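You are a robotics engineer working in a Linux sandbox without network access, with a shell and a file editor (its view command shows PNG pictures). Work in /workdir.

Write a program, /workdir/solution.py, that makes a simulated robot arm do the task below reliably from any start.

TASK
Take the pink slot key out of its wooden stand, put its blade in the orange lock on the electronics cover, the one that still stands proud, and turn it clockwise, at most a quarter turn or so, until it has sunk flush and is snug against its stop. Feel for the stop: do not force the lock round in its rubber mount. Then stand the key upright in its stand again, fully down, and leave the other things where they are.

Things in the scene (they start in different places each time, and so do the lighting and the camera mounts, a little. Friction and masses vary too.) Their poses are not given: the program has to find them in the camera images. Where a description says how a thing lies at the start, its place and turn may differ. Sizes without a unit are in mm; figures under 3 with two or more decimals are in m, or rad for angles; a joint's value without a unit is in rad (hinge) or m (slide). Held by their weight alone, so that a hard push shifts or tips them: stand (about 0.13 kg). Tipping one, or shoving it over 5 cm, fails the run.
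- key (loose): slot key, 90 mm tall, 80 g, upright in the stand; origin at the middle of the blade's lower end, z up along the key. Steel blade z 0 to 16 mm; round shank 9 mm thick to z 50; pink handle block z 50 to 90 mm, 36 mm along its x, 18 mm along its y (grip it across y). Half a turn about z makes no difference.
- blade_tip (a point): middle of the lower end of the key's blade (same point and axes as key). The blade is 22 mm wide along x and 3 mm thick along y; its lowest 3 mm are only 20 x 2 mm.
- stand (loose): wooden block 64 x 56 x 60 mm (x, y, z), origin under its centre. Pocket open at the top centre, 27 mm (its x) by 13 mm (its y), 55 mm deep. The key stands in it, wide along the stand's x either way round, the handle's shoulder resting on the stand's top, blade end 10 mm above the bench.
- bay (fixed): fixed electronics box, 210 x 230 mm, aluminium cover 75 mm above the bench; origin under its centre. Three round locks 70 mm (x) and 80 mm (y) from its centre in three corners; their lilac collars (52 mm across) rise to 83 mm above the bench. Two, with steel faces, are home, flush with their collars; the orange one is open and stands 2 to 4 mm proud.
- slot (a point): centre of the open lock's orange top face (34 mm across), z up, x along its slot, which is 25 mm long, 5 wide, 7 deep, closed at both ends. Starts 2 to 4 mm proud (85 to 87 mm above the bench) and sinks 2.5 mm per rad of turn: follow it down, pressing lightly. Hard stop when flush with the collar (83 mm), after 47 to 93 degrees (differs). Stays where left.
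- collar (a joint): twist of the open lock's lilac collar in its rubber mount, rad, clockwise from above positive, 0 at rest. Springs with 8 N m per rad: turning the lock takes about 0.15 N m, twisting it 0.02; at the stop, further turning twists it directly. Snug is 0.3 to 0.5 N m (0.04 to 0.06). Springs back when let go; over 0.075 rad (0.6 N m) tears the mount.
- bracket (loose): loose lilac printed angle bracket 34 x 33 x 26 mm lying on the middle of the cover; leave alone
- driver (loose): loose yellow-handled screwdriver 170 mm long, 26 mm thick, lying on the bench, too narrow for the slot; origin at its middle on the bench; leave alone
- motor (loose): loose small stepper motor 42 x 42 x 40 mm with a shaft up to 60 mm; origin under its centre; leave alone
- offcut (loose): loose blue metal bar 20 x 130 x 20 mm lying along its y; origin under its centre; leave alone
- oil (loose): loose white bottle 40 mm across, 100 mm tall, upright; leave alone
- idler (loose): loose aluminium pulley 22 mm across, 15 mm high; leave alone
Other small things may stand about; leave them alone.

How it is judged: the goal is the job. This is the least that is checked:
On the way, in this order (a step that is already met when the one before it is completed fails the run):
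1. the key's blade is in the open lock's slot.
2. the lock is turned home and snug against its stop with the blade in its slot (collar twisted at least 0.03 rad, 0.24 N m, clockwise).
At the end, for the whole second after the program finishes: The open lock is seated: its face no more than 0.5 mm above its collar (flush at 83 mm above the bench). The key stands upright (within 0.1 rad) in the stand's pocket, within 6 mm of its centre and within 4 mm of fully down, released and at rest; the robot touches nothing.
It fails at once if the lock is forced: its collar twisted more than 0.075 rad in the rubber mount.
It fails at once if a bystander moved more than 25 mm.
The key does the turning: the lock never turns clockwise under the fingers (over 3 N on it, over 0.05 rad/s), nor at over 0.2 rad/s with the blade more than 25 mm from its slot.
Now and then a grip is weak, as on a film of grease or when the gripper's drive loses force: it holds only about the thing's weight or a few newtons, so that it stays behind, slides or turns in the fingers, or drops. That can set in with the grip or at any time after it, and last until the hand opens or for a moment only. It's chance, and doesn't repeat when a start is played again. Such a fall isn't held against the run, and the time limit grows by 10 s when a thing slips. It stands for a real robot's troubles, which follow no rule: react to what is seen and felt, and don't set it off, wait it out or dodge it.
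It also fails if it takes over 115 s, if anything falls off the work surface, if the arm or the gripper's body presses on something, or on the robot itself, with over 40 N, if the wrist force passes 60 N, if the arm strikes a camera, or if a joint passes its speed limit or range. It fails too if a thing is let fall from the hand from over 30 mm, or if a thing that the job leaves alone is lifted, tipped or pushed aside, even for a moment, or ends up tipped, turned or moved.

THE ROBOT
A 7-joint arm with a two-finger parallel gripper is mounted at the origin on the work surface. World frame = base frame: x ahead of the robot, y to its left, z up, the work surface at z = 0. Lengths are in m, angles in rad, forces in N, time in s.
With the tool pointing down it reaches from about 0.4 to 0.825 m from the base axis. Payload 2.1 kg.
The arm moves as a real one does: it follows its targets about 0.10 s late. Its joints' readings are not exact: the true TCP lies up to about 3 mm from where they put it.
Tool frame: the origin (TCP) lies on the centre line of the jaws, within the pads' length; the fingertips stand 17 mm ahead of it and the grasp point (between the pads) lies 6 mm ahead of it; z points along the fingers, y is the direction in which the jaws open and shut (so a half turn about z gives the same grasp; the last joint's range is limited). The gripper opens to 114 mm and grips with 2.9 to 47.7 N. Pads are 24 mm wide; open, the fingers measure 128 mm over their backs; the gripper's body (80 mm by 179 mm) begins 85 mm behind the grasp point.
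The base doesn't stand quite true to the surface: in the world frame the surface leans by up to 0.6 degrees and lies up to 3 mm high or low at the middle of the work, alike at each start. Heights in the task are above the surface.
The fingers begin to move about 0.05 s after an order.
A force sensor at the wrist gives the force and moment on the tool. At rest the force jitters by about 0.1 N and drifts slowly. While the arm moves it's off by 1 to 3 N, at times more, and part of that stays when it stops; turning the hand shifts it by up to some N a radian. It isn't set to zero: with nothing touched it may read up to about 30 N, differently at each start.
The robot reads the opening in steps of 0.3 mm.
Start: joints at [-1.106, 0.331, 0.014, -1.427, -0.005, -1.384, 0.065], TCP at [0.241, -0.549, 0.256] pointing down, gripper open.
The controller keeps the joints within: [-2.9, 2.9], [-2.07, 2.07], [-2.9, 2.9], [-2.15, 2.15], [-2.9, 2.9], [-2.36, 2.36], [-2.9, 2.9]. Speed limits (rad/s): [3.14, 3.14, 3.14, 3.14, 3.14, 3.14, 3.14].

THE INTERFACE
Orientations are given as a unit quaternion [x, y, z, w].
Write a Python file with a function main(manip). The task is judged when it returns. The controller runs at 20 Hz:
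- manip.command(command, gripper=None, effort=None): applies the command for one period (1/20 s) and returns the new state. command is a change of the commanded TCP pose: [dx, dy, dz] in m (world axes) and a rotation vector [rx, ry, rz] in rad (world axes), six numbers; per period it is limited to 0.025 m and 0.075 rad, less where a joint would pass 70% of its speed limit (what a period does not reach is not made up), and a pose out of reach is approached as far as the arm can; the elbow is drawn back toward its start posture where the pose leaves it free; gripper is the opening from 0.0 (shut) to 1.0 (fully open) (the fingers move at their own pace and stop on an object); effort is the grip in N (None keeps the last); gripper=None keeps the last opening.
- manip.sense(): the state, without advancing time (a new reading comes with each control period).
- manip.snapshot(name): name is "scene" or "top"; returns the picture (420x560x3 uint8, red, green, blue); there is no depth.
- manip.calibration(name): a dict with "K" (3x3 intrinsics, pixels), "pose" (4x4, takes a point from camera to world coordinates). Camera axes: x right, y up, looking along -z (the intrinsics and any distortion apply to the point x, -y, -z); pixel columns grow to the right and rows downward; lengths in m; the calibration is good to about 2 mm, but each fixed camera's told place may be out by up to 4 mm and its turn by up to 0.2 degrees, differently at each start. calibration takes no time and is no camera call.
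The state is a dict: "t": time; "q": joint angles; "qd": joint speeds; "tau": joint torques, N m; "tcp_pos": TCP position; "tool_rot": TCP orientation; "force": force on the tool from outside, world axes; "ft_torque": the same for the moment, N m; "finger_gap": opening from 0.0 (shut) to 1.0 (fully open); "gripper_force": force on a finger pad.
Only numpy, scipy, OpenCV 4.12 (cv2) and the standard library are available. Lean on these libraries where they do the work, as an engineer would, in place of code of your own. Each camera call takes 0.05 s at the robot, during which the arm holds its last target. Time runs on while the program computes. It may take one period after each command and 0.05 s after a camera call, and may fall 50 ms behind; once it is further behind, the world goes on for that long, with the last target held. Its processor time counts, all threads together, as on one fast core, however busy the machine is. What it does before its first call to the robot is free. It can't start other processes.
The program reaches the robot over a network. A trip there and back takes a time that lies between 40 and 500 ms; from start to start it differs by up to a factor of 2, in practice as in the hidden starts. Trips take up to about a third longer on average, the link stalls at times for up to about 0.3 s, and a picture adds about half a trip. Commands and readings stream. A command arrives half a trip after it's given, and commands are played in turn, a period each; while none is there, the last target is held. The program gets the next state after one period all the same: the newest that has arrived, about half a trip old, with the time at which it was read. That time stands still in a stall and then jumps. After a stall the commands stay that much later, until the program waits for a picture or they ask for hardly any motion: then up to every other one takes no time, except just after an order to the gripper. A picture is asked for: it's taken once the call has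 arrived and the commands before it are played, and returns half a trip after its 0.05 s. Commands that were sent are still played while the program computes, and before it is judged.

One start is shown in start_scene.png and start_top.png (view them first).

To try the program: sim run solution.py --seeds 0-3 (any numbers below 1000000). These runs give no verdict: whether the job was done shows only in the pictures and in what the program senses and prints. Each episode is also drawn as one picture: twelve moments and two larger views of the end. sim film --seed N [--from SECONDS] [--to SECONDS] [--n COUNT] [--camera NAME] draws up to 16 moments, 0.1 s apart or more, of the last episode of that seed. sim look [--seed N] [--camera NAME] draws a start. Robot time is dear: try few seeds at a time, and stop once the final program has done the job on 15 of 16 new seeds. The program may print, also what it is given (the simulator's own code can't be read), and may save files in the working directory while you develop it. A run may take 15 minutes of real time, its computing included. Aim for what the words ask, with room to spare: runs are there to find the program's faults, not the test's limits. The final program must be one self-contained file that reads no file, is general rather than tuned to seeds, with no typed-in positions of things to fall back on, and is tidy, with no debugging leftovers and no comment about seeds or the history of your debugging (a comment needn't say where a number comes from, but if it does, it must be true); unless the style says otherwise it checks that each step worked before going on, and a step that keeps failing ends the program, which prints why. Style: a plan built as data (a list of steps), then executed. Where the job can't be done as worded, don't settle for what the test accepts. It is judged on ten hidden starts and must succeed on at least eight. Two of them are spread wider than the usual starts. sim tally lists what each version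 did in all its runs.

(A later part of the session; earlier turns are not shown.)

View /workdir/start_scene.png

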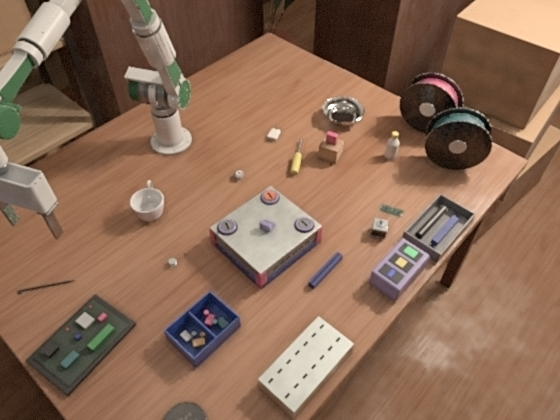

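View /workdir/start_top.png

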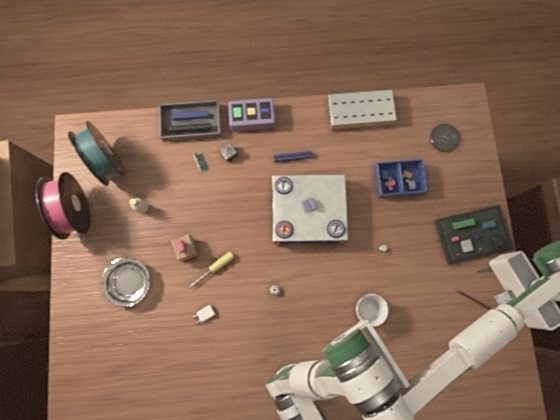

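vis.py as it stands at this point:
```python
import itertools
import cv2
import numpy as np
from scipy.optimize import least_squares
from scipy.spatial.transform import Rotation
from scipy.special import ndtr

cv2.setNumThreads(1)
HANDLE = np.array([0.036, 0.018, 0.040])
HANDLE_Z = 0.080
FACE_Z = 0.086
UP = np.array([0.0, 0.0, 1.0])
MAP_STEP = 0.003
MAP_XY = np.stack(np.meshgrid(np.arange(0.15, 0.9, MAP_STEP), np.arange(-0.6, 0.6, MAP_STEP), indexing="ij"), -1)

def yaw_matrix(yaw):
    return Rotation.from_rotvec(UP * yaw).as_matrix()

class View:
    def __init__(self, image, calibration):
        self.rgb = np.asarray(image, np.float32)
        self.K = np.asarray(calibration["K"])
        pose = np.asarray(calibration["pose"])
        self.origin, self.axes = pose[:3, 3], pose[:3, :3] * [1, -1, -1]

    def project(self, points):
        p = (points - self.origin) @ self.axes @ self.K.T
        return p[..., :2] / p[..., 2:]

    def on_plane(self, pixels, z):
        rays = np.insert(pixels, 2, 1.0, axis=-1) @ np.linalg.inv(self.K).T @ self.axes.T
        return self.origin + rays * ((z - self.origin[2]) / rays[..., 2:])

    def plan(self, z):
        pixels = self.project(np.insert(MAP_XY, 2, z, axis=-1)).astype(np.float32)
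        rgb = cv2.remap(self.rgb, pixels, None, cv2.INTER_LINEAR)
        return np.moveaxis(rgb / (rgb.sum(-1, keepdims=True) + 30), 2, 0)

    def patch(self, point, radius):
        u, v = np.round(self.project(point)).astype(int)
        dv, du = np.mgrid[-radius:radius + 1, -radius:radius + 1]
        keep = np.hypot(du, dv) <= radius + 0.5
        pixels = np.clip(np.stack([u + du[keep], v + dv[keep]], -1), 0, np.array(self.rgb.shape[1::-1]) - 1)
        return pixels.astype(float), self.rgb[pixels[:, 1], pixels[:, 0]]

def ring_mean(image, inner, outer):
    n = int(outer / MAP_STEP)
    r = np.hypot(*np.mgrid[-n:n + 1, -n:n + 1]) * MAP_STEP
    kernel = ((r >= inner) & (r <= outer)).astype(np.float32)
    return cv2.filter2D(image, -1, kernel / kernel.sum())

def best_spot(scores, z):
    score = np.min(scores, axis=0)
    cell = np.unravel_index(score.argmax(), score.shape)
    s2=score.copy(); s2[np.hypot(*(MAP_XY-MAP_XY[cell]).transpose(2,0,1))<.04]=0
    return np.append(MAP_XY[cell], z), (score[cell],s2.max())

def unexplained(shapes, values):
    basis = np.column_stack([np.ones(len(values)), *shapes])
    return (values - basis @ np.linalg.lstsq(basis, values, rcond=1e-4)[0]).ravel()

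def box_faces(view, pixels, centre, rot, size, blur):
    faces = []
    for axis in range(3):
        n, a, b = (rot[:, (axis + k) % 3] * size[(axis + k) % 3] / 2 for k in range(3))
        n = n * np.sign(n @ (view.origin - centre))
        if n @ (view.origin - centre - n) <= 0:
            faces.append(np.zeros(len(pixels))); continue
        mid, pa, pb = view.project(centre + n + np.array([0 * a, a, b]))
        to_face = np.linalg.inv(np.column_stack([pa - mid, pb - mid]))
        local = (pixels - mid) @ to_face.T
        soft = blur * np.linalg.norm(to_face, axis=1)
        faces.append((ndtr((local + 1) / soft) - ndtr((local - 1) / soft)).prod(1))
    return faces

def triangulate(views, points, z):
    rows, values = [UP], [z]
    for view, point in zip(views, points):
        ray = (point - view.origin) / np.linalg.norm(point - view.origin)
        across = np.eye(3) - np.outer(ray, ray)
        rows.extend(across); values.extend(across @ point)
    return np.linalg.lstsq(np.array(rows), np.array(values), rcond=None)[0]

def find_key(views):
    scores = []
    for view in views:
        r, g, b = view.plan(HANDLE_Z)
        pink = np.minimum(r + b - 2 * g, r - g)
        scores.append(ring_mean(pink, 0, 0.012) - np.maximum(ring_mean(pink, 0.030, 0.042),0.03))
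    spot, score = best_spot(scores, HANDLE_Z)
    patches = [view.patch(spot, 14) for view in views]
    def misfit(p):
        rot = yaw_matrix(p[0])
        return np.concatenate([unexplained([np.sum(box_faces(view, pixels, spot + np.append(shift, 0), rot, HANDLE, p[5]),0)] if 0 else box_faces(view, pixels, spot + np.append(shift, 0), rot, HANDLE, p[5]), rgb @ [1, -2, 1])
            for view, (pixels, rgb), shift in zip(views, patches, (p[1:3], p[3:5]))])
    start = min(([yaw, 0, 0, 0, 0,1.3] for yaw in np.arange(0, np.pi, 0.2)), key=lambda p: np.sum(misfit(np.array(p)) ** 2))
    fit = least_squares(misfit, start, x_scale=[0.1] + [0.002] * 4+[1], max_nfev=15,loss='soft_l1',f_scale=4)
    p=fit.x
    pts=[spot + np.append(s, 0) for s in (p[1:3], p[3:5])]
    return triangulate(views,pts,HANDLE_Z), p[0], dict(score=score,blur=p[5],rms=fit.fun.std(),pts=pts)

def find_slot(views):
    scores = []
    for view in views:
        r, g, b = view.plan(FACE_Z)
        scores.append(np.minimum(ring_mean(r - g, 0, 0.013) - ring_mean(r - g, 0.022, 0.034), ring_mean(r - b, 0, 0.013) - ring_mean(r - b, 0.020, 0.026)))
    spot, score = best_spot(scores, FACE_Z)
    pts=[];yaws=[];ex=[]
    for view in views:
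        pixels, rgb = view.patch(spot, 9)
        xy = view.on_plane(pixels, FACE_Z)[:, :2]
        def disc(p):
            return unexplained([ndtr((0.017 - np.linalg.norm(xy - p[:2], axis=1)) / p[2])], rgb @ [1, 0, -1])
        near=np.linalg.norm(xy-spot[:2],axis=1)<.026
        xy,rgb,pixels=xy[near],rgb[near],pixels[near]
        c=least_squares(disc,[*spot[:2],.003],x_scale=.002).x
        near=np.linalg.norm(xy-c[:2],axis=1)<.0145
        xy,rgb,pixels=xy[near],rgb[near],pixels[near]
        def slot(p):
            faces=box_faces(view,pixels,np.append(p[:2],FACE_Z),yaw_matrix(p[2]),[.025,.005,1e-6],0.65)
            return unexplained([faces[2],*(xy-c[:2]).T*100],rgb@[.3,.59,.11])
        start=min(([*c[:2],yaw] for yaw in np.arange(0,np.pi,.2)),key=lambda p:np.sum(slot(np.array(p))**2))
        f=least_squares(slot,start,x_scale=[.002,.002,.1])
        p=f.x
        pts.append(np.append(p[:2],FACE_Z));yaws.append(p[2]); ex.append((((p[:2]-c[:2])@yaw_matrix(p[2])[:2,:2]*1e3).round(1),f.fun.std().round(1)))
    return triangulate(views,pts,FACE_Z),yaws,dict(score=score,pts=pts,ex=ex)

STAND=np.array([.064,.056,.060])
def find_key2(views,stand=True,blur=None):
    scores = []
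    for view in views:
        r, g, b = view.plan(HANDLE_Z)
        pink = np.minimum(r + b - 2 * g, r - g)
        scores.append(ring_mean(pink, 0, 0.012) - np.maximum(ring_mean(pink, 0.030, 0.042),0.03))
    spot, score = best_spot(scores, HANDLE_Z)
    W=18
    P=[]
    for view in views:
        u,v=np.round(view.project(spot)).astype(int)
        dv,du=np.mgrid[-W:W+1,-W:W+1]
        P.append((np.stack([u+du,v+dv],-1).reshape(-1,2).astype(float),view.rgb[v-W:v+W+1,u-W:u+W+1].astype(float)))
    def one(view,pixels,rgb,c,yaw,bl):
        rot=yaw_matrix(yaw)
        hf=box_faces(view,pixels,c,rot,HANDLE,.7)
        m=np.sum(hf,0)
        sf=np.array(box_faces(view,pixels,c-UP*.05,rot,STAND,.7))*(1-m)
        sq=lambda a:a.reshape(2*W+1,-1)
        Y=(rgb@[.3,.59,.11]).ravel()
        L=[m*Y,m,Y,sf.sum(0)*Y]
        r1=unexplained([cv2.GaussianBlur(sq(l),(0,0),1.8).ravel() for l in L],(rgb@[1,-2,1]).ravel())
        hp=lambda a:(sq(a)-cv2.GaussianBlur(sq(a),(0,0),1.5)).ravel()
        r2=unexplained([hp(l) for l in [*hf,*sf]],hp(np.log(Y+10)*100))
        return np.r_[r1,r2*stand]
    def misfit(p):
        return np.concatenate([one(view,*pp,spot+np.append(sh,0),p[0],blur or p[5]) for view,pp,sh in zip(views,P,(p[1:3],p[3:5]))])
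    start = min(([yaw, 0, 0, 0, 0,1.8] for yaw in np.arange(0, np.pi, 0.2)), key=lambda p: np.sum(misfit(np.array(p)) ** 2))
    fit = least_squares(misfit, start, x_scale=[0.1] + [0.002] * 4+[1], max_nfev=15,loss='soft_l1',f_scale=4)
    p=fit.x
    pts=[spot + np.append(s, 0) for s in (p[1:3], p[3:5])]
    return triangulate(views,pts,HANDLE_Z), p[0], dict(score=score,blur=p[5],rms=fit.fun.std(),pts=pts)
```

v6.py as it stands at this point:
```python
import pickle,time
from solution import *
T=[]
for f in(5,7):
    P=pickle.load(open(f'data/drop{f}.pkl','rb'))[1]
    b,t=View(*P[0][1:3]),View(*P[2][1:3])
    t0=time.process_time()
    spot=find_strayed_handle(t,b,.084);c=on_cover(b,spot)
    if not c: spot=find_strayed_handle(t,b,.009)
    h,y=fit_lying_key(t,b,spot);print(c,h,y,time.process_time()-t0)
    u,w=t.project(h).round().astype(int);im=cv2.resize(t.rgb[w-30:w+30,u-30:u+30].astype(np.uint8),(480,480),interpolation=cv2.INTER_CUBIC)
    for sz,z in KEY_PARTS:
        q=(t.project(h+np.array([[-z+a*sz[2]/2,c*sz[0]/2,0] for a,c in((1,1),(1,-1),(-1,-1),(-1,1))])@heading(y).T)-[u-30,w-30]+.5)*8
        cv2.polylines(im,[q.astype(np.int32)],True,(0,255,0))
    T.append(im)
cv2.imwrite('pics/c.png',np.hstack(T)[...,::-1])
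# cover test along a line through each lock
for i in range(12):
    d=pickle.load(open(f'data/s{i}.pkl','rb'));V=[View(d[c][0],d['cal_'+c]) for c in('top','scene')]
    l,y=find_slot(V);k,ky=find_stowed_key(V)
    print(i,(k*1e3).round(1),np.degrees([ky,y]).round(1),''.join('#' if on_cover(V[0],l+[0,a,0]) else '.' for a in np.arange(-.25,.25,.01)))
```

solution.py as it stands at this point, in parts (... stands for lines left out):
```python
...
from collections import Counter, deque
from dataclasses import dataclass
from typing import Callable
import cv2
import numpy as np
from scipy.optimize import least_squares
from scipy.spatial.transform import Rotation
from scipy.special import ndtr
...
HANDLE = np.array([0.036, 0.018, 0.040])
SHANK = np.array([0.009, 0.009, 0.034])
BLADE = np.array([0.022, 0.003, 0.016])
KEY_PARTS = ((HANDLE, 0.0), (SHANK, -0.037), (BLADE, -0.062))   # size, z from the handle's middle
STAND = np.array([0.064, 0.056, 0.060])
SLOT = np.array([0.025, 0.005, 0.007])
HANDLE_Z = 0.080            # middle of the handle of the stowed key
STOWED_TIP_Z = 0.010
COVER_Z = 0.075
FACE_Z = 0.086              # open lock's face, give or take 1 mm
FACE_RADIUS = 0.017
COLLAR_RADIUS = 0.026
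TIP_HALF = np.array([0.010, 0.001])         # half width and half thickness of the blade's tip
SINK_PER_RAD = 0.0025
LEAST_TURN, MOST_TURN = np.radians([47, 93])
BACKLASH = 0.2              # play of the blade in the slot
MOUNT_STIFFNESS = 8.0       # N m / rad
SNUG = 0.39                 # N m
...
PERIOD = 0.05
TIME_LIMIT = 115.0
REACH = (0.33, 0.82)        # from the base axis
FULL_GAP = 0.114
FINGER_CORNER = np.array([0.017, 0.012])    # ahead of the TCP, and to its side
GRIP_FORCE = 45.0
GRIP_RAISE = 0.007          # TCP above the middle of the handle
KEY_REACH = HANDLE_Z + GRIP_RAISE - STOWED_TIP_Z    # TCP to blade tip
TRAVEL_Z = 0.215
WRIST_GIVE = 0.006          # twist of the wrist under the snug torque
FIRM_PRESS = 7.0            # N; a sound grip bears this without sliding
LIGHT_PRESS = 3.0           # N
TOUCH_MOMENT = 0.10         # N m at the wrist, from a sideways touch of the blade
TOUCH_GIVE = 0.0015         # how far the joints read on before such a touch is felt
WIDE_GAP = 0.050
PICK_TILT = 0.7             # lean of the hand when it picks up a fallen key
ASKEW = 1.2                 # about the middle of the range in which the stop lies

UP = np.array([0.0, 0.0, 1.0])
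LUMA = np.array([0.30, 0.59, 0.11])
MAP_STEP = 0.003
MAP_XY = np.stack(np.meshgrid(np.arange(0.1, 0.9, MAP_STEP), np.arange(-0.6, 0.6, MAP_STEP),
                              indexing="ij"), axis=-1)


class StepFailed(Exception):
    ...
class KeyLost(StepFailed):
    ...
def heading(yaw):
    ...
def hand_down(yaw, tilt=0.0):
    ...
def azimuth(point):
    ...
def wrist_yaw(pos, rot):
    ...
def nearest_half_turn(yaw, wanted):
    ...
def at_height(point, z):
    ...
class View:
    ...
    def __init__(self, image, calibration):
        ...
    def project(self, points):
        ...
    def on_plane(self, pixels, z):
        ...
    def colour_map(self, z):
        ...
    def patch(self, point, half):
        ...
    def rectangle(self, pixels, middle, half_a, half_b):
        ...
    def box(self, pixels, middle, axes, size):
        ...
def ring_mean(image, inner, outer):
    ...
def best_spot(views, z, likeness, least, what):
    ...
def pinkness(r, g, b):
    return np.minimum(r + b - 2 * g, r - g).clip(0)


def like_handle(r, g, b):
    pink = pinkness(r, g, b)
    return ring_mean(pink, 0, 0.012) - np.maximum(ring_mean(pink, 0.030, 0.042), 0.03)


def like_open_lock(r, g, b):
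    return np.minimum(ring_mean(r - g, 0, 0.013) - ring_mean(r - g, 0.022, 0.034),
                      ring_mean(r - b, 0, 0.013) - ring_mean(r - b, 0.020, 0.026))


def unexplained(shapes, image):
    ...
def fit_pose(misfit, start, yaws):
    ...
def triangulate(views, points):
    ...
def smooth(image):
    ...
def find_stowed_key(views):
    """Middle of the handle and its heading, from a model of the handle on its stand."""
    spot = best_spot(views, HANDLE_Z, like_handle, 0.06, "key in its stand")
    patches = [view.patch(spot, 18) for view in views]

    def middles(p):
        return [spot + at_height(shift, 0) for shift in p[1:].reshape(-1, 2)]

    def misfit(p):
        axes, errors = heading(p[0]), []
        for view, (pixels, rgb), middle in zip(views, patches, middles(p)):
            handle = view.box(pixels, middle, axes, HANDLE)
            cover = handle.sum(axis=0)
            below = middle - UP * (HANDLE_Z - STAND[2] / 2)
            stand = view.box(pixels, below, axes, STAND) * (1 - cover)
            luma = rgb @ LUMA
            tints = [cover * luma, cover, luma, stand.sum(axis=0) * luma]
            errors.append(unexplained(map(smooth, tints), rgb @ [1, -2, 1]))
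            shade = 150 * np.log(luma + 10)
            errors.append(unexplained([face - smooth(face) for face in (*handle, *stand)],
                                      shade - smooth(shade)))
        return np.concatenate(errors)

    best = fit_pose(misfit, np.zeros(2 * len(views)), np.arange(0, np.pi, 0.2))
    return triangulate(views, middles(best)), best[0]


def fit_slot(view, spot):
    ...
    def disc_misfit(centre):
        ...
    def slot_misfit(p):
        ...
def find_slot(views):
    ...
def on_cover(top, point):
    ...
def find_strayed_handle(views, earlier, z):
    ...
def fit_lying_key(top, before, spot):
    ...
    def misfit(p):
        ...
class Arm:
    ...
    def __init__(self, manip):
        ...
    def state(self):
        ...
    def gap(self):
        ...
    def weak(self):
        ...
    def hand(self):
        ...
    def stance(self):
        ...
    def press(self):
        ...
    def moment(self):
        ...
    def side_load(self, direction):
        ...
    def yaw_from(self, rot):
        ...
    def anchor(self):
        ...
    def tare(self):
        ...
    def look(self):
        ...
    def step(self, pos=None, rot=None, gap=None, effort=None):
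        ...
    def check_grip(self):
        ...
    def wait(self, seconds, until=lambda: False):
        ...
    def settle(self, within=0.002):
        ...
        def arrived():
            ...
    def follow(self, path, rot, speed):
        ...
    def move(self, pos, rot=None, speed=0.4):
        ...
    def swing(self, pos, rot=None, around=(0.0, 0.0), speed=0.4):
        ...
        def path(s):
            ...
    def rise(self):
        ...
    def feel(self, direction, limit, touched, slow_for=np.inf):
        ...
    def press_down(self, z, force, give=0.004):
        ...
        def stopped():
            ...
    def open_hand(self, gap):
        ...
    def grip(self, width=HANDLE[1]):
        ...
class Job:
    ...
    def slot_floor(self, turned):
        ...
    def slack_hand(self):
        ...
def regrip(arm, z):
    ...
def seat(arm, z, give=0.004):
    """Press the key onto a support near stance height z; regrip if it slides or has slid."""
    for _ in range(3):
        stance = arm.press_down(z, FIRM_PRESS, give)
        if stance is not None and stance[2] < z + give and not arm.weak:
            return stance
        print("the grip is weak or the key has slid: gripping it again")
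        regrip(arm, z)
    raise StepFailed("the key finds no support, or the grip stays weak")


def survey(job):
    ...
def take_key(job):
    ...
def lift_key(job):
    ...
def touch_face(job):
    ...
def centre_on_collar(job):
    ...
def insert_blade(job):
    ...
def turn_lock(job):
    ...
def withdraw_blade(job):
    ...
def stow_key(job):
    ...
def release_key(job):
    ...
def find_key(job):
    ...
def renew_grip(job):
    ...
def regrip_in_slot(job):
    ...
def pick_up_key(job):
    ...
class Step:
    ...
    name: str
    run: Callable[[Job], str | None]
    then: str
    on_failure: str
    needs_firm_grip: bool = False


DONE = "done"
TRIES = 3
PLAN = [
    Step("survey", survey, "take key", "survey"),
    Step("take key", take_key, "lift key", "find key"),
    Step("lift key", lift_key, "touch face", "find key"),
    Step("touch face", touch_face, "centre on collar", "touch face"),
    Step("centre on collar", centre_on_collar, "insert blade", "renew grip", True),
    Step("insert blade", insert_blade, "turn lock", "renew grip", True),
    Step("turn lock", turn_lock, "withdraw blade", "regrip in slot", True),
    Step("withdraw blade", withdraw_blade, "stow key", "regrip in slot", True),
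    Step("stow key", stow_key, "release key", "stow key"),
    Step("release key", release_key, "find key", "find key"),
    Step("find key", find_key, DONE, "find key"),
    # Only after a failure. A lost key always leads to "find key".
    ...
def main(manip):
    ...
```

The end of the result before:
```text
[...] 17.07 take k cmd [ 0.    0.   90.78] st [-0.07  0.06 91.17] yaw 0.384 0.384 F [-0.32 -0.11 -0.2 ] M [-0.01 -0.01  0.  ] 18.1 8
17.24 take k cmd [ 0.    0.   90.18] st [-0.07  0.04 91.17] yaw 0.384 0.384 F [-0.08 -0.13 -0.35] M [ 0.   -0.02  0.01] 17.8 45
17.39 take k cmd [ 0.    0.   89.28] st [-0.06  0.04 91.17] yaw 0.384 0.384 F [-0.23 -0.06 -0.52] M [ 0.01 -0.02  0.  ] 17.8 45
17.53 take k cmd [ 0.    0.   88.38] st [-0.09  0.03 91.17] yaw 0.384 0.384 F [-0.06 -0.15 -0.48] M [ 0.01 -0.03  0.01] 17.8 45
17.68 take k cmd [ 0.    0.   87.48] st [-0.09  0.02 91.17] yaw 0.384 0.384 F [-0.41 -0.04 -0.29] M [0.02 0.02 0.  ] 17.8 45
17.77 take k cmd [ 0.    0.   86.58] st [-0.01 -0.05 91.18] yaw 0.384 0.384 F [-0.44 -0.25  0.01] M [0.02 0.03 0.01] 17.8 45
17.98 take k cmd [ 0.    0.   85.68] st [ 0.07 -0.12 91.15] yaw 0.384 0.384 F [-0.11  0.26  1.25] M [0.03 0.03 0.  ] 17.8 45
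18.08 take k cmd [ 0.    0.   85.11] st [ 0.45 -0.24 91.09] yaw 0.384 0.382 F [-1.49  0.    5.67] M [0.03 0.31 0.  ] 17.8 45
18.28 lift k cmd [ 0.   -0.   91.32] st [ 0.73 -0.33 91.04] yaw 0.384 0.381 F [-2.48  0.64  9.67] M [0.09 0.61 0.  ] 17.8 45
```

```bash
cd /workdir; sed -i 's/    for _ in range(3):\n        stance/X/; s/    for _ in range(3):/    for _ in range(TRIES + 1):/' solution.py; python3 - <<'E'
s=open('solution.py').read()
s=s.replace('DONE = "done"\nTRIES = 3\nPLAN','PLAN').replace('''UP = np.array([0.0, 0.0, 1.0])
''','''DONE = "done"
TRIES = 3

UP = np.array([0.0, 0.0, 1.0])
''').replace("TOUCH_GIVE = 0.0015         # how far the joints read on before such a touch is felt","TOUCH_GIVE = 0.0015         # how far past the contact such a touch is read")
open('solution.py','w').write(s)
E
sed -n '280,760p' solution.py; python3 -m pyflakes solution.py; awk 'length>105' solution.py; wc -l solution.py
```

```text


def fit_lying_key(top, before, spot):
    """Middle of the handle of a key lying flat near spot, and the heading of its blade."""
    pixels, rgb = top.patch(spot, 30)
    earlier = before.patch(spot, 30)[1]
    change = 150 * np.log((rgb @ LUMA + 10) / (earlier @ LUMA + 10))

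    def misfit(p):
        along, across, _ = heading(p[0]).T
        axes = np.column_stack([across, UP, -along])
        handle, shank, blade = (top.box(pixels, at_height(p[1:], spot[2]) - z * along, axes, size)
                                for size, z in KEY_PARTS)
        covers = [handle.sum(axis=0), shank.sum(axis=0) + blade.sum(axis=0)]
        faces = [*handle, shank.sum(axis=0), blade.sum(axis=0)]
        return np.concatenate(
            [unexplained(map(smooth, covers), (rgb - earlier) @ tint) for tint in ([1, -2, 1], [1, 0, -1])]
            + [unexplained([face - smooth(face) for face in faces], change - smooth(change))])

    best = fit_pose(misfit, spot[:2], np.arange(0, 2 * np.pi, 0.12))
    return at_height(best[1:], spot[2]), best[0]


# ---------------------------------------------------------------- the arm

class Arm:
    """Keeps the commanded pose and the latest readings; offers free and guarded moves."""

    def __init__(self, manip):
        self.manip = manip
        self.readings = deque([manip.sense()], maxlen=5)
        self.gripping = False
        self.needs_firm_grip = False
        self.anchor()
        self.tare()

    @property
    def state(self):
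        return self.readings[-1]

    @property
    def gap(self):
        return self.state["finger_gap"] * FULL_GAP

    @property
    def weak(self):
        return self.state["gripper_force"] < 0.8 * GRIP_FORCE

    @property
    def hand(self):
        return Rotation.from_quat(self.state["tool_rot"])

    @property
    def stance(self):
        """Measured TCP position plus the blade tip's shift as the wrist gives way."""
        return self.state["tcp_pos"] + KEY_REACH * (self.hand.apply(UP) - self.rot.apply(UP))

    @property
    def press(self):
        return self.state["force"][2] - self.force_zero[2]

    @property
    def moment(self):
        return self.state["ft_torque"] - self.hand.apply(self.moment_zero)

    def side_load(self, direction):
        """Moment at the wrist from a push on the key along a level direction."""
        return self.moment @ np.cross(-UP, direction)

    def yaw_from(self, rot):
        """Measured turn of the hand, anticlockwise, from an orientation."""
        return (self.hand * rot.inv()).as_rotvec()[2]

    def anchor(self):
        """Take the measured pose as the commanded one; the arm must be free and at rest."""
        self.pos, self.rot = np.array(self.state["tcp_pos"]), self.hand

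    def tare(self):
        """Zero the wrist sensor. The moment's zero is kept in the hand's frame."""
        self.force_zero = np.mean([s["force"] for s in self.readings], axis=0)
        moment = np.mean([s["ft_torque"] for s in self.readings], axis=0)
        self.moment_zero = self.hand.inv().apply(moment)

    def look(self):
        return [View(self.manip.snapshot(name), self.manip.calibration(name))
                for name in ("top", "scene")]

    def step(self, pos=None, rot=None, gap=None, effort=None):
        pos = self.pos if pos is None else pos
        rot = self.rot if rot is None else rot
        change = np.r_[pos - self.pos, (rot * self.rot.inv()).as_rotvec()]
        state = self.manip.command(change, None if gap is None else gap / FULL_GAP, effort)
        self.pos, self.rot = pos, rot
        if state["t"] > self.state["t"]:
            self.readings.append(state)
        if self.gripping:
            self.check_grip()

    def check_grip(self):
        if self.gap < HANDLE[1] - 0.004:
            self.gripping = False
            raise KeyLost("the key is not between the fingers")
        if self.needs_firm_grip and (self.weak or self.gap > HANDLE[1] + 0.0015):
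            raise StepFailed("the grip has gone weak")

    def wait(self, seconds, until=lambda: False):
        """Hold still for a time by the robot's clock, or until a condition is met."""
        end = self.state["t"] + seconds
        while self.state["t"] < end and not until():
            self.step()

    def settle(self, within=0.002):
        """Wait until the arm has caught up with its target and is at rest."""
        def arrived():
            path = [s["tcp_pos"] for s in self.readings]
            return (np.ptp(path, axis=0).max() < within / 3
                    and np.linalg.norm(path[-1] - self.pos) < within
                    and abs(self.yaw_from(self.rot)) < 0.02)
        self.wait(1.5, arrived)

    def follow(self, path, rot, speed):
        """Run smoothly along path(0..1), turning the hand to rot the way the wrist's range allows."""
        first, rot = self.rot, self.rot if rot is None else rot
        spin = UP * (wrist_yaw(path(1), rot) - wrist_yaw(path(0), first))
        tilt = (Rotation.from_rotvec(-spin) * rot * first.inv()).as_rotvec()
        legs = np.diff([path(s) for s in np.linspace(0, 1, 9)], axis=0)
        length = np.linalg.norm(legs, axis=1).sum()
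        angle = np.linalg.norm(spin + tilt)
        seconds = max(np.pi / 2 * length / speed, 3 * np.sqrt(length), 1.3 * angle)
        for phase in np.linspace(0, np.pi, int(seconds / PERIOD) + 3)[1:]:
            s = (1 - np.cos(phase)) / 2
            self.step(path(s), Rotation.from_rotvec(spin * s) * Rotation.from_rotvec(tilt * s) * first)

    def move(self, pos, rot=None, speed=0.4):
        start = self.pos
        self.follow(lambda s: start + s * (pos - start), rot, speed)

    def swing(self, pos, rot=None, around=(0.0, 0.0), speed=0.4):
        """Move along an arc about a vertical axis, by default the robot's base."""
        hub, a, b = (complex(p[0], p[1]) for p in (around, self.pos, pos))
        z = self.pos[2]

        def path(s):
            xy = hub + (a - hub) * ((b - hub) / (a - hub)) ** s
            return np.array([xy.real, xy.imag, z + s * (pos[2] - z)])
        self.follow(path, rot, speed)

    def rise(self):
        self.move(at_height(self.pos, max(self.pos[2], TRAVEL_Z)), speed=0.2)

    def feel(self, direction, limit, touched, slow_for=np.inf):
        """Creep along direction until touched(): return the stance there, or None at limit.

        Only the last slow_for before the point limit is taken at the slowest speed. The target
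        never runs far ahead of the last reading, so a late reading cannot turn into a large force.
        """
        end = self.state["t"] + 3 + abs((limit - self.pos) @ direction) / 0.004
        while not touched() and (limit - self.stance) @ direction > 0 and self.state["t"] < end:
            slow = (limit - self.pos) @ direction < slow_for
            speed, lead = (0.006, 0.006) if slow else (0.022, 0.009)
            error = self.stance - self.pos
            target = self.pos + direction * np.clip(lead + error @ direction, 0, speed * PERIOD)
            if direction[2] and self.press < 1.5:
                # A steady sideways error in free descent is an error in the commanded pose.
                self.pos = self.pos + 0.05 * np.clip(at_height(error, 0), -0.0005, 0.0005)
            self.step(target)
        stance, found = self.stance, touched()
        self.step(self.pos + direction * ((stance - self.pos) @ direction))
        return stance if found else None

    def press_down(self, z, force, give=0.004):
        """Lower the key onto something expected near stance height z."""
        def stopped():
            sinking = self.readings[-2]["tcp_pos"][2] - self.state["tcp_pos"][2]
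            return self.press > force and sinking < 0.0002
        return self.feel(-UP, UP * (z - give), stopped, 2 * give + 0.003)

    def open_hand(self, gap):
        self.gripping = False
        self.step(gap=gap)
        self.wait(1.5, lambda: abs(self.gap - gap) < 0.002)

    def grip(self, width=HANDLE[1]):
        """Close gently, then firmly."""
        for gap in np.arange(self.gap, width - 0.003, -0.001):
            self.step(gap=gap, effort=8.0)
        self.gripping = True
        self.step(gap=0.0, effort=GRIP_FORCE)
        self.wait(1.2, lambda: not self.weak)


# ---------------------------------------------------------------- the steps

@dataclass
class Job:
    """What has been learnt so far. Stances are TCP positions with the key in the hand."""
    arm: Arm
    parked: tuple = None            # pose of the hand that leaves both cameras a clear view
    first_views: list = None        # from the top and from the side
    key: np.ndarray = None          # middle of the stowed handle, as seen
    key_yaw: float = 0.0
    lock: np.ndarray = None         # centre of the open lock's face, as seen
    slot_yaw: float = 0.0
    felt_shift: np.ndarray = None   # from where the stowed key was seen to where it was felt
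    stowed: np.ndarray = None       # stance with the key fully down in the stand
    stowed_hand: Rotation = None
    on_face: np.ndarray = None      # stance with the blade on the middle of the open lock's face
    askew_zero: np.ndarray = None   # zero of the moment with the hand turned by ASKEW
    entry_zero: np.ndarray = None   # and with the hand in line with the open slot
    turned: float = 0.0             # clockwise turn of the hand since entering the slot
    locked: bool = False
    fallen: tuple = None            # middle of a fallen key's handle, and heading of its blade

    def slot_floor(self, turned):
        """Stance height with the blade at the bottom of the slot."""
        return self.on_face[2] - SLOT[2] - SINK_PER_RAD * turned

    def slack_hand(self):
        """Hand turned back just enough for the blade to stand loose in the slot."""
        return hand_down(self.slot_yaw - self.turned + SNUG / MOUNT_STIFFNESS + BACKLASH / 3)


def regrip(arm, z):
    """Let go of the key, which rests on something, and take hold afresh at stance height z."""
    arm.move(at_height(arm.pos, max(z, arm.pos[2])))
    arm.open_hand(HANDLE[1] + 0.010)
    arm.move(at_height(arm.pos, z))
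    arm.settle()
    arm.tare()
    arm.grip()


def seat(arm, z, give=0.004):
    """Press the key onto a support near stance height z; regrip if it slides or has slid."""
    for _ in range(TRIES + 1):
        stance = arm.press_down(z, FIRM_PRESS, give)
        if stance is not None and stance[2] < z + give and not arm.weak:
            return stance
        print("the grip is weak or the key has slid: gripping it again")
        regrip(arm, z)
    raise StepFailed("the key finds no support, or the grip stays weak")


def survey(job):
    views = job.arm.look()
    job.parked, job.first_views = (job.arm.pos, job.arm.rot), views
    job.key, yaw = find_stowed_key(views)
    job.key_yaw = nearest_half_turn(yaw, azimuth(job.key))
    job.lock, yaw = find_slot(views)
    job.slot_yaw = nearest_half_turn(yaw, azimuth(job.lock) + (MOST_TURN + BACKLASH) / 2)


def take_key(job):
    """Close on the handle, moving over to the side that is touched first."""
    arm, across = job.arm, heading(job.key_yaw)[:, 1]
    job.stowed_hand, job.felt_shift = hand_down(job.key_yaw), np.zeros(3)
    arm.step(gap=WIDE_GAP)
    arm.swing(at_height(job.key, TRAVEL_Z - 0.03), job.stowed_hand, speed=0.6)
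    arm.move(job.key + UP * 0.05)
    arm.settle(0.006)
    arm.wait(0.4)
    arm.anchor()
    arm.move(job.key + UP * GRIP_RAISE, job.stowed_hand)
    arm.settle()
    arm.tare()
    for gap in np.arange(WIDE_GAP - 0.008, HANDLE[1] - 0.004, -0.015 * PERIOD):
        arm.step(gap=gap, effort=8.0)
        push = arm.side_load(across)
        if abs(push) > 0.035:
            job.felt_shift = across * np.sign(push) * max(arm.gap - HANDLE[1], 0) / 2
            arm.step(gap=arm.gap)
            arm.move(arm.pos + job.felt_shift)
            break
    job.stowed = arm.pos
    job.on_face = at_height(job.lock + job.felt_shift, job.stowed[2] + FACE_Z - STOWED_TIP_Z)
    arm.grip()
    job.stowed = seat(arm, arm.stance[2])


def lift_key(job):
    job.arm.move(at_height(job.stowed, TRAVEL_Z), speed=0.12)
    return "stow key" if job.locked else None


def touch_face(job):
    """Find the face's height with the blade held askew, so that it cannot enter the slot."""
    arm = job.arm
    arm.rise()
    arm.swing(at_height(job.on_face, TRAVEL_Z), hand_down(job.slot_yaw - ASKEW), speed=0.35)
    arm.move(job.on_face + UP * 0.028)
    arm.settle(0.004)
    arm.tare()
    job.askew_zero = arm.moment_zero
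    job.on_face[2] = seat(arm, job.on_face[2], 0.006)[2]


def centre_on_collar(job):
    """Touch the collar's rim from four sides; its centre lies midway between opposite touches."""
    arm, axes = job.arm, heading(job.slot_yaw)
    centre, touches = job.on_face - UP * 0.007, np.zeros((2, 2))
    rim = COLLAR_RADIUS + TIP_HALF - TOUCH_GIVE
    arm.move(job.on_face + UP * 0.010)
    arm.move(job.on_face + UP * 0.010 + axes[:, 1] * (rim[1] + 0.012), hand_down(job.slot_yaw))
    for side, (sign, doubt) in enumerate(((1, 0.012), (-1, 0.005))):
        for axis in (1, 0):
            out = axes[:, axis] * sign
            arm.swing(centre + out * (rim[axis] + doubt), around=centre, speed=0.12)
            arm.settle(0.003)
            arm.tare()
            stance = arm.feel(-out, centre + out * (rim[axis] - doubt),
                              lambda: arm.side_load(out) > TOUCH_MOMENT)
            if stance is None:
                raise StepFailed("the blade did not meet the collar")
            touches[side, axis] = (stance - job.on_face) @ axes[:, axis]
            centre = centre + out * ((stance - centre) @ out - rim[axis])
            arm.move(centre + out * (rim[axis] + 0.009))
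    if np.abs((touches[0] - touches[1]) / 2 - rim).max() > 0.002:
        raise StepFailed("the touches do not fit the collar's size")
    job.on_face = job.on_face + axes[:, :2] @ touches.mean(axis=0)


def insert_blade(job):
    """Lower the blade to the bottom of the slot, trying a little aside if it is held up."""
    arm, axes, floor = job.arm, heading(job.slot_yaw), job.slot_floor(0.0)
    for dy, dyaw in ((0, 0), (0.0008, 0), (-0.0008, 0), (0, 0.07), (0, -0.07)):
        above = job.on_face + axes @ [0, dy, 0.008]
        arm.move(at_height(arm.pos, above[2] + 0.002))
        arm.move(above, hand_down(job.slot_yaw + dyaw))
        arm.settle()
        arm.tare()
        stance = arm.feel(-UP, UP * (floor - 0.003), lambda: arm.press > 4.0)
        if stance is None or stance[2] > job.on_face[2] + 0.002:
            raise StepFailed("the key has slid in the fingers")
        if stance[2] < floor + 0.0015:
            job.slot_yaw += dyaw
            job.entry_zero = arm.moment_zero
            return
        print("the blade is held up in the slot's mouth")
    raise StepFailed("the blade does not enter the slot")


def turn_lock(job):
    """Turn briskly while no stop is possible, then no further ahead than the mount can give."""
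    arm, entry = job.arm, hand_down(job.slot_yaw)
    ordered, sag, snug_since = -arm.yaw_from(entry), 0.0, np.inf
    end = arm.state["t"] + 35
    while arm.state["t"] < snug_since + 0.3:
        job.turned, job.on_face[:2] = -arm.yaw_from(entry), arm.stance[:2]
        if job.turned > MOST_TURN + BACKLASH + 0.1 or arm.state["t"] > end:
            raise StepFailed("no stop was felt")
        # The sensor's zero drifts in proportion to the hand's turn.
        arm.moment_zero = job.entry_zero + (job.askew_zero - job.entry_zero) * job.turned / ASKEW
        torque = arm.moment[2]
        snug_since = min(snug_since, arm.state["t"]) if torque > SNUG - 0.04 else np.inf

        safe = job.turned + (SNUG - torque) / MOUNT_STIFFNESS + WRIST_GIVE
        brisk = min(LEAST_TURN - 0.03, job.turned + 0.15) if torque < 0.3 else safe
        ordered += np.clip(max(safe, brisk) - ordered, -0.01, 0.015)
        sag = np.clip(sag + 1e-5 * (LIGHT_PRESS - arm.press), -0.002, 0.002)
        give_way = 0.15 * (arm.stance - arm.pos + 0.001 * np.cross(arm.moment, -UP))
        arm.step(at_height(arm.pos + give_way, job.slot_floor(ordered) - sag),
                 hand_down(job.slot_yaw - ordered))
    if job.turned < LEAST_TURN - 0.1:
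        raise StepFailed("the lock sticks short of its stop")
    print(f"snug at {torque:.2f} N m after {np.degrees(job.turned):.0f} degrees")
    job.locked = True


def withdraw_blade(job):
    arm = job.arm
    arm.move(arm.stance, job.slack_hand())
    arm.settle()
    if arm.press_down(arm.stance[2], FIRM_PRESS) is None:
        raise StepFailed("the key slides in the fingers")
    arm.move(arm.pos + UP * 0.012, speed=0.03)


def stow_key(job):
    """Lower the key into the pocket, trying beside the last place if it lands on the rim."""
    arm, axes = job.arm, heading(job.key_yaw)
    arm.rise()
    arm.swing(at_height(job.stowed, TRAVEL_Z), job.stowed_hand, speed=0.35)
    arm.move(job.stowed + UP * (STAND[2] - STOWED_TIP_Z + 0.022))
    blade_tries = iter([(0.004, 0), (-0.004, 0), (0.008, 0), (-0.008, 0), (0.012, 0), (-0.012, 0)]
                       + [(dx, dy) for dy in (0.008, -0.008) for dx in (0, 0.004, -0.004)])
    shank_tries = iter([0.0015, -0.0015, 0.003, -0.003, 0.0045, -0.0045])
    dx = dy = nudge = 0.0
    while dx is not None and nudge is not None:
        arm.move(at_height(job.stowed + axes @ [dx, dy + nudge, 0], arm.pos[2]))
        arm.settle(0.003)
        arm.tare()
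        stance = arm.press_down(job.stowed[2], LIGHT_PRESS)
        height = 0.0 if stance is None else stance[2] - job.stowed[2]
        if height < 0.026:
            return
        if height < 0.041:      # the blade is in, and the shank is on the rim
            nudge = next(shank_tries, None)
        else:
            dx, dy = next(blade_tries, (None, None))
        print("the key is held up at the pocket's rim")
        arm.move(arm.pos + UP * 0.008)
    raise StepFailed("the key does not enter the pocket")


def release_key(job):
    arm = job.arm
    arm.move(arm.stance)
    arm.settle()
    arm.open_hand(arm.gap + 0.025)
    arm.move(arm.pos - 0.04 * arm.rot.apply(UP))
    if not job.locked:
        arm.move(at_height(arm.pos, TRAVEL_Z - 0.03), hand_down(job.key_yaw))
        return "take key"
    if arm.state["t"] > TIME_LIMIT - 8:
        print("no time left for a last look at the key")
        arm.settle(0.004)
        return DONE


def find_key(job):
    """Clear the view, see where the key is, and choose how to go on."""
    arm = job.arm
    arm.open_hand(WIDE_GAP)
    arm.rise()
    arm.swing(*job.parked, speed=0.6)
    views = arm.look()
    try:
        key, yaw = find_stowed_key(views)
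    except StepFailed:
        key = None
    if key is not None and np.linalg.norm(key - job.key) < 0.03:
        print("the key is in its stand,", np.round(1000 * (key - job.key), 1), "mm from where it was")
        if job.locked and abs(key[2] - job.key[2]) < 0.003:
            return DONE
        job.key, job.key_yaw = key, nearest_half_turn(yaw, job.key_yaw)
        return "take key"
    spot = find_strayed_handle(views, job.first_views, FACE_Z - SLOT[2] + HANDLE_Z - STOWED_TIP_Z)
    if spot is not None and np.linalg.norm((spot - job.lock)[:2]) < 0.04:
        if job.entry_zero is None:
            raise StepFailed("the key stands on the lock, but was not put in its slot")
        return "regrip in slot"
    top, first_top = views[0], job.first_views[0]
    spot = find_strayed_handle([top], [first_top], COVER_Z + HANDLE[1] / 2)
    if spot is None:
        raise StepFailed("cannot see the key within reach")
    if np.linalg.norm(spot - job.lock) > COLLAR_RADIUS and not on_cover(first_top, spot):
        spot = top.on_plane(top.project(spot), HANDLE[1] / 2)
    job.fallen = fit_lying_key(top, first_top, spot)
    return "pick up key"


def renew_grip(job):
    """Stand the key on what is just below it and grip it afresh; over the edge, just go on."""
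    arm = job.arm
    arm.move(arm.stance)
    if np.linalg.norm((arm.pos - job.on_face)[:2]) < COLLAR_RADIUS:
        z = job.on_face[2]
    elif on_cover(job.first_views[0], arm.pos - job.on_face + job.lock):
        z = job.on_face[2] - (FACE_Z - COVER_Z)
    else:
        return
    arm.press_down(z, LIGHT_PRESS, give=0.001)
    regrip(arm, z)


def regrip_in_slot(job):
    arm, hold = job.arm, at_height(job.on_face, job.slot_floor(job.turned))
    if arm.gripping:
        arm.move(arm.stance, job.slack_hand())
        regrip(arm, hold[2])
    else:
        arm.step(gap=0.09)
        arm.swing(at_height(hold, TRAVEL_Z + 0.02), job.slack_hand(), speed=0.6)
        arm.move(hold, speed=0.1)
        arm.settle()
        arm.tare()
        arm.grip()
    seat(arm, hold[2])
    return "withdraw blade" if job.locked else None


            [unexplained(map(smooth, covers), (rgb - earlier) @ tint) for tint in ([1, -2, 1], [1, 0, -1])]
840 solution.py
```

```bash
cd /workdir; python3 - <<'E'
import pickle
from solution import *
np.set_printoptions(suppress=True,precision=2)
for i in range(12):
    d=pickle.load(open(f'data/s{i}.pkl','rb'));V=[View(d[c][0],d['cal_'+c]) for c in('top','scene')]
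    o=[]
    for z,f in((HANDLE_Z,like_handle),(FACE_Z,like_open_lock)):
        s=np.min([f(*v.colour_map(z)) for v in V],0);c=np.unravel_index(s.argmax(),s.shape);b=s[c]
        s[np.linalg.norm(MAP_XY-MAP_XY[c],axis=-1)<.04]=0;c2=np.unravel_index(s.argmax(),s.shape);o+=['%.3f %.3f'%(b,s[c2]),MAP_XY[c2]]
    print(i,*o)
for f in('268515','259553'):
    L=pickle.load(open(f'data/r{f}.pkl','rb'))[0]
    for l in L:
        if abs(l['qd']).max()>1.7: print(l['t'],l['tag'],l['q'],l['qd'])
E
```

```text
0 0.123 0.052 [ 0.6  -0.04] 0.086 0.042 [ 0.63 -0.4 ]
1 0.113 0.079 [0.51 0.08] 0.103 0.054 [ 0.62 -0.39]
2 0.143 0.072 [ 0.62 -0.04] 0.102 0.040 [0.55 0.34]
3 0.103 0.067 [ 0.52 -0.17] 0.100 0.042 [ 0.7  -0.01]
4 0.124 0.064 [ 0.51 -0.02] 0.076 0.033 [0.84 0.57]
5 0.128 0.068 [ 0.69 -0.03] 0.100 0.046 [ 0.62 -0.4 ]
6 0.130 0.045 [ 0.57 -0.07] 0.100 0.028 [ 0.16 -0.23]
7 0.123 0.068 [ 0.49 -0.12] 0.101 0.036 [ 0.63 -0.4 ]
8 0.117 0.055 [ 0.52 -0.04] 0.097 0.029 [ 0.68 -0.43]
9 0.111 0.076 [ 0.52 -0.04] 0.098 0.036 [ 0.63 -0.4 ]
10 0.131 0.060 [0.56 0.  ] 0.091 0.034 [0.5  0.34]
11 0.114 0.070 [ 0.34 -0.3 ] 0.082 0.040 [ 0.62 -0.4 ]
39.8667 stow key [ 0.24  0.05  0.27 -1.91  0.2  -0.82 -0.48] [-0.05 -0.14 -0.19 -0.23  0.99  0.31 -1.79]
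39.9167 stow key [ 0.24  0.04  0.26 -1.92  0.25 -0.81 -0.57] [-0.06 -0.1  -0.2  -0.19  1.04  0.22 -1.84]
39.9333 stow key [ 0.24  0.04  0.26 -1.92  0.27 -0.81 -0.6 ] [-0.06 -0.09 -0.2  -0.18  1.05  0.19 -1.85]
39.9833 stow key [ 0.24  0.03  0.24 -1.93  0.32 -0.8  -0.7 ] [-0.07 -0.05 -0.24 -0.14  1.09  0.1  -1.84]
40.0667 stow key [ 0.23  0.03  0.22 -1.94  0.41 -0.79 -0.85] [-0.1   0.01 -0.28 -0.09  1.18 -0.02 -2.01]
40.1167 stow key [ 0.22  0.03  0.21 -1.95  0.46 -0.8  -0.94] [-0.1   0.01 -0.27 -0.05  1.05 -0.14 -1.85]
40.1667 stow key [ 0.22  0.03  0.2  -1.95  0.51 -0.81 -1.03] [-0.12  0.06 -0.26 -0.03  1.01 -0.2  -1.73]
55.6167 release key [ 0.24  0.17  0.05 -2.06  0.88 -0.78 -1.69] [ 0.58 -0.4  -0.11 -0.14 -0.7   0.69  1.71]
55.65 release key [ 0.26  0.15  0.04 -2.06  0.86 -0.76 -1.63] [ 0.61 -0.39 -0.1  -0.12 -0.81  0.68  1.84]
55.7 release key [ 0.29  0.13  0.04 -2.07  0.81 -0.72 -1.53] [ 0.62 -0.36 -0.08 -0.09 -0.99  0.63  2.04]
55.7667 release key [ 0.33  0.11  0.04 -2.07  0.74 -0.69 -1.39] [ 0.6  -0.29 -0.04 -0.04 -1.13  0.31  2.15]
55.8167 release key [ 0.36  0.1   0.03 -2.08  0.68 -0.67 -1.28] [ 0.6  -0.23 -0.03 -0.01 -1.17  0.39  2.22]
55.85 release key [ 0.38  0.09  0.03 -2.08  0.64 -0.66 -1.2 ] [ 0.57 -0.2   0.01  0.   -1.23  0.33  2.26]
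55.9 release key [ 0.41  0.08  0.04 -2.08  0.58 -0.65 -1.09] [ 0.5  -0.16  0.08 -0.   -1.26  0.21  2.15]
55.9583 release key [ 0.44  0.08  0.04 -2.08  0.51 -0.64 -0.97] [ 0.46 -0.11 -0.01  0.02 -1.39  0.07  2.21]
56.0083 release key [ 0.46  0.07  0.04 -2.07  0.44 -0.64 -0.86] [ 0.44 -0.07 -0.01  0.08 -1.31 -0.    2.23]
56.0417 release key [ 0.47  0.07  0.04 -2.07  0.4  -0.64 -0.79] [ 0.42 -0.05  0.    0.12 -1.25 -0.08  2.18]
56.0917 release key [ 0.5   0.07  0.04 -2.06  0.34 -0.64 -0.68] [ 0.41 -0.02  0.    0.16 -1.23 -0.21  2.2 ]
56.1417 release key [ 0.51  0.07  0.04 -2.05  0.28 -0.66 -0.57] [ 0.38  0.   -0.    0.21 -1.03 -0.32  2.18]
56.1833 release key [ 0.53  0.07  0.04 -2.04  0.23 -0.67 -0.47] [ 0.43  0.03 -0.04  0.26 -1.14 -0.39  2.38]
56.2333 release key [ 0.55  0.07  0.04 -2.03  0.18 -0.7  -0.37] [ 0.36  0.08  0.    0.32 -0.98 -0.52  1.89]
56.3083 release key [ 0.58  0.08  0.04 -2.    0.12 -0.74 -0.23] [ 0.31  0.14 -0.02  0.36 -0.75 -0.62  1.83]
56.3167 release key [ 0.58  0.08  0.04 -2.    0.11 -0.75 -0.21] [ 0.3   0.15 -0.02  0.37 -0.71 -0.62  1.79]
71.425 stow key [ 0.07  0.1   0.12 -1.8   0.27 -1.09 -1.08] [-0.31 -0.13 -0.13 -0.25  0.92  0.13 -1.71]
71.45 stow key [ 0.06  0.1   0.11 -1.81  0.29 -1.08 -1.12] [-0.31 -0.1  -0.13 -0.22  0.85  0.08 -1.71]
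71.5417 stow key [ 0.03  0.1   0.1  -1.83  0.38 -1.08 -1.29] [-0.33  0.   -0.16 -0.14  1.   -0.1  -1.74]
```

```bash
cd /workdir; python3 - <<'E'
s=open('solution.py').read()
def rep(a,b,n=1):
    global s
    assert a in s,a
    s=s.replace(a,b,n)
rep("np.minimum(r + b - 2 * g, r - g).clip(0)","np.minimum(r + 2 * b - 3 * g, r - g).clip(0)")
rep("np.maximum(ring_mean(pink, 0.030, 0.042), 0.03)","ring_mean(pink, 0.030, 0.042)")
rep('''    return np.minimum(ring_mean(r - g, 0, 0.013) - ring_mean(r - g, 0.022, 0.034),
                      ring_mean(r - b, 0, 0.013) - ring_mean(r - b, 0.020, 0.026))
''','''    """An orange disc, redder and yellower than the lilac ring around it."""
    return np.min([ring_mean(tint, 0, 0.013) - ring_mean(tint, 0.021, 0.029)
                   for tint in (r - g, r - b, 3 * (g - b))], axis=0)
''')
rep("angle = np.linalg.norm(spin + tilt)","angle = np.linalg.norm(spin) + np.linalg.norm(tilt)")
rep('''        return np.concatenate(
            [unexplained(map(smooth, covers), (rgb - earlier) @ tint) for tint in ([1, -2, 1], [1, 0, -1])]
            + [unexplained([face - smooth(face) for face in faces], change - smooth(change))])
''','''        return np.concatenate([
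            unexplained(map(smooth, covers), (rgb - earlier) @ [1, -2, 1]),
            unexplained(map(smooth, covers), (rgb - earlier) @ [1, 0, -1]),
            unexplained([face - smooth(face) for face in faces], change - smooth(change))])
''')
rep('''        arm.move(arm.stance, job.slack_hand())
        regrip(arm, hold[2])
''','''        arm.move(arm.stance, job.slack_hand())
        arm.press_down(hold[2], LIGHT_PRESS, give=0.001)
        regrip(arm, hold[2])
''')
rep('''    arm.open_hand(WIDE_GAP)
    arm.rise()
    arm.swing(*job''','''    arm.open_hand(max(arm.gap, WIDE_GAP))
    arm.rise()
    arm.swing(*job''')
open('solution.py','w').write(s)
E
python3 - <<'E'
import pickle
from solution import *
np.set_printoptions(suppress=True,precision=2)
for i in range(12):
    d=pickle.load(open(f'data/s{i}.pkl','rb'));V=[View(d[c][0],d['cal_'+c]) for c in('top','scene')]
    o=[]
    for z,f in((HANDLE_Z,like_handle),(FACE_Z,like_open_lock)):
        s=np.min([f(*v.colour_map(z)) for v in V],0);c=np.unravel_index(s.argmax(),s.shape);b=s[c]
        s[np.linalg.norm(MAP_XY-MAP_XY[c],axis=-1)<.04]=0;c2=np.unravel_index(s.argmax(),s.shape);o+=['%.3f %.3f'%(b,s[c2]),MAP_XY[c2]]
    k,ky=find_stowed_key(V);l,y=find_slot(V)
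    print(i,*o,k*1e3,l*1e3,np.degrees([ky,y]))
for f in(5,7):
    P=pickle.load(open(f'data/drop{f}.pkl','rb'))[1]
    b,t=View(*P[0][1:3]),View(*P[2][1:3]);print(find_strayed_handle([t],[b],.084))
E
```

```text
0 0.149 0.050 [ 0.6  -0.04] 0.075 0.038 [ 0.63 -0.4 ] [408.61 246.72  83.38] [596.01 -38.02  88.99] [  6.64 -38.23]
1 0.134 0.057 [0.52 0.07] 0.093 0.049 [ 0.62 -0.39] [471.85 176.43  78.74] [515.14  74.35  84.44] [ 11.4  -24.72]
2 0.174 0.064 [ 0.62 -0.05] 0.089 0.029 [0.85 0.58] [555.94 345.52  82.71] [620.19 -44.13  89.04] [169.07 -45.23]
3 0.126 0.058 [ 0.53 -0.17] 0.089 0.031 [ 0.63 -0.4 ] [604.62 145.24  81.26] [ 517.65 -169.52   87.08] [ 23.09 -39.04]
4 0.150 0.060 [ 0.51 -0.03] 0.070 0.032 [0.84 0.57] [540.4  220.11  82.07] [502.99 -24.53  87.85] [  0.85 -53.05]
5 0.155 0.062 [ 0.69 -0.03] 0.089 0.042 [ 0.62 -0.4 ] [443.37 335.8   80.97] [689.09 -25.4   86.57] [  9.29 -79.39]
6 0.156 0.033 [ 0.57 -0.08] 0.092 0.027 [ 0.16 -0.23] [431.32 290.36  80.23] [571.47 -71.11  86.55] [ 15.59 -35.86]
7 0.150 0.058 [ 0.5  -0.12] 0.093 0.032 [ 0.63 -0.4 ] [615.96 165.83  81.5 ] [ 496.21 -123.76   87.48] [ 0.46 -2.87]
8 0.133 0.052 [ 0.52 -0.05] 0.087 0.026 [ 0.68 -0.43] [399.47 252.83  78.21] [511.5  -40.97  84.8 ] [150.56 -12.26]
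9 0.134 0.059 [ 0.53 -0.04] 0.089 0.033 [ 0.63 -0.4 ] [613.34 188.83  83.47] [521.19 -46.67  88.65] [21.99  8.93]
10 0.149 0.051 [ 0.56 -0.01] 0.083 0.031 [0.85 0.58] [501.99 346.11  80.61] [557.5   -4.2   86.86] [168.83   2.78]
11 0.136 0.063 [ 0.35 -0.3 ] 0.074 0.036 [ 0.62 -0.4 ] [486.85 140.02  79.94] [ 337.86 -297.4    86.34] [  5.16 -57.29]
[0.59 0.14 0.08]
[ 0.56 -0.05  0.08]
```

```bash
cd /workdir; sed -i 's/like_handle, 0.06, /like_handle, 0.08, /' solution.py; rm -rf __pycache__; sim run solution.py --seeds 100-107 | grep -vE "s  (survey|lift key|touch face|release key|withdraw blade)$"
```

```text
seed 100: ran (74.49 s, 0.5 s of it while the program computed)
  peaks (forces smoothed over 0.04 s; joint_speed as a share of its limit): {'wrist_N': 13.96, 'joint_speed': 0.33}
  printed:
      0.0 s  take key
     19.5 s  centre on collar
     35.8 s  insert blade
     40.9 s  turn lock
    snug at 0.37 N m after 79 degrees
     56.7 s  stow key
     67.7 s  find key
    the key is in its stand, [ 0.2 -0.5 -0. ] mm from where it was
    done: the lock is snug and the key is in its stand
seed 101: ran (76.23 s, 0.57 s of it while the program computed)
  peaks (forces smoothed over 0.04 s; joint_speed as a share of its limit): {'wrist_N': 18.13, 'joint_speed': 0.34}
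  printed:
      0.0 s  take key
     20.9 s  centre on collar
     37.4 s  insert blade
     42.5 s  turn lock
    snug at 0.36 N m after 80 degrees
     56.6 s  stow key
     68.9 s  find key
    the key is in its stand, [ 0.3 -0.8  0.1] mm from where it was
    done: the lock is snug and the key is in its stand
seed 102: ran (75.32 s, 0.59 s of it while the program computed)
  peaks (forces smoothed over 0.04 s; joint_speed as a share of its limit): {'wrist_N': 16.03, 'joint_speed': 0.33}
  printed:
      0.0 s  take key
     20.5 s  centre on collar
     37.6 s  insert blade
     42.6 s  turn lock
    snug at 0.36 N m after 74 degrees
     56.5 s  stow key
     68.2 s  find key
    the key is in its stand, [-0.2  0.9 -0. ] mm from where it was
    done: the lock is snug and the key is in its stand
seed 103: ran (81.87 s, 0.62 s of it while the program computed)
  peaks (forces smoothed over 0.04 s; joint_speed as a share of its limit): {'wrist_N': 15.04, 'joint_speed': 0.34}
  printed:
      0.0 s  take key
     19.7 s  centre on collar
     37.3 s  insert blade
     42.2 s  turn lock
    snug at 0.36 N m after 104 degrees
     62.8 s  stow key
     74.8 s  find key
    the key is in its stand, [-0.   0.4  0.1] mm from where it was
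    done: the lock is snug and the key is in its stand
seed 104: ran (85.94 s, 0.6 s of it while the program computed)
  peaks (forces smoothed over 0.04 s; joint_speed as a share of its limit): {'wrist_N': 13.34, 'joint_speed': 0.33}
  printed:
      0.0 s  take key
     22.3 s  centre on collar
     40.1 s  insert blade
     45.7 s  turn lock
    snug at 0.36 N m after 101 degrees
     65.3 s  stow key
     78.5 s  find key
    the key is in its stand, [ 0.1 -0.4 -0.1] mm from where it was
    done: the lock is snug and the key is in its stand
seed 105: ran (71.81 s, 0.59 s of it while the program computed)
  peaks (forces smoothed over 0.04 s; joint_speed as a share of its limit): {'wrist_N': 12.76, 'joint_speed': 0.33}
  printed:
      0.0 s  take key
     19.8 s  centre on collar
     36.2 s  insert blade
     40.9 s  turn lock
    snug at 0.37 N m after 79 degrees
     54.5 s  stow key
     64.7 s  find key
    the key is in its stand, [-0.9  0.7  0.1] mm from where it was
    done: the lock is snug and the key is in its stand
seed 106: ran (79.35 s, 0.6 s of it while the program computed)
  peaks (forces smoothed over 0.04 s; joint_speed as a share of its limit): {'wrist_N': 14.77, 'joint_speed': 0.33}
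  printed:
      0.0 s  take key
     19.6 s  centre on collar
     36.4 s  insert blade
     41.5 s  turn lock
    snug at 0.38 N m after 88 degrees
     58.9 s  stow key
     72.4 s  find key
    the key is in its stand, [-2.1 -1.2  0.1] mm from where it was
    done: the lock is snug and the key is in its stand
seed 107: ran (82.88 s, 0.51 s of it while the program computed)
  peaks (forces smoothed over 0.04 s; joint_speed as a share of its limit): {'wrist_N': 16.19, 'joint_speed': 0.34}
  printed:
      0.0 s  take key
     20.3 s  centre on collar
     38.7 s  insert blade
     44.1 s  turn lock
    snug at 0.36 N m after 93 degrees
     64.0 s  stow key
     75.6 s  find key
    the key is in its stand, [-0.5 -0.5  0. ] mm from where it was
    done: the lock is snug and the key is in its stand
seed 100 drawn, picture: /workdir/pics/film_45_100.png
seed 101 drawn, picture: /workdir/pics/film_45_101.png
seed 102 drawn, picture: /workdir/pics/film_45_102.png
seed 103 drawn, picture: /workdir/pics/film_45_103.png
seed 104 drawn, picture: /workdir/pics/film_45_104.png
seed 105 drawn, picture: /workdir/pics/film_45_105.png
seed 106 drawn, picture: /workdir/pics/film_45_106.png
seed 107 drawn, picture: /workdir/pics/film_45_107.png
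8 run
```

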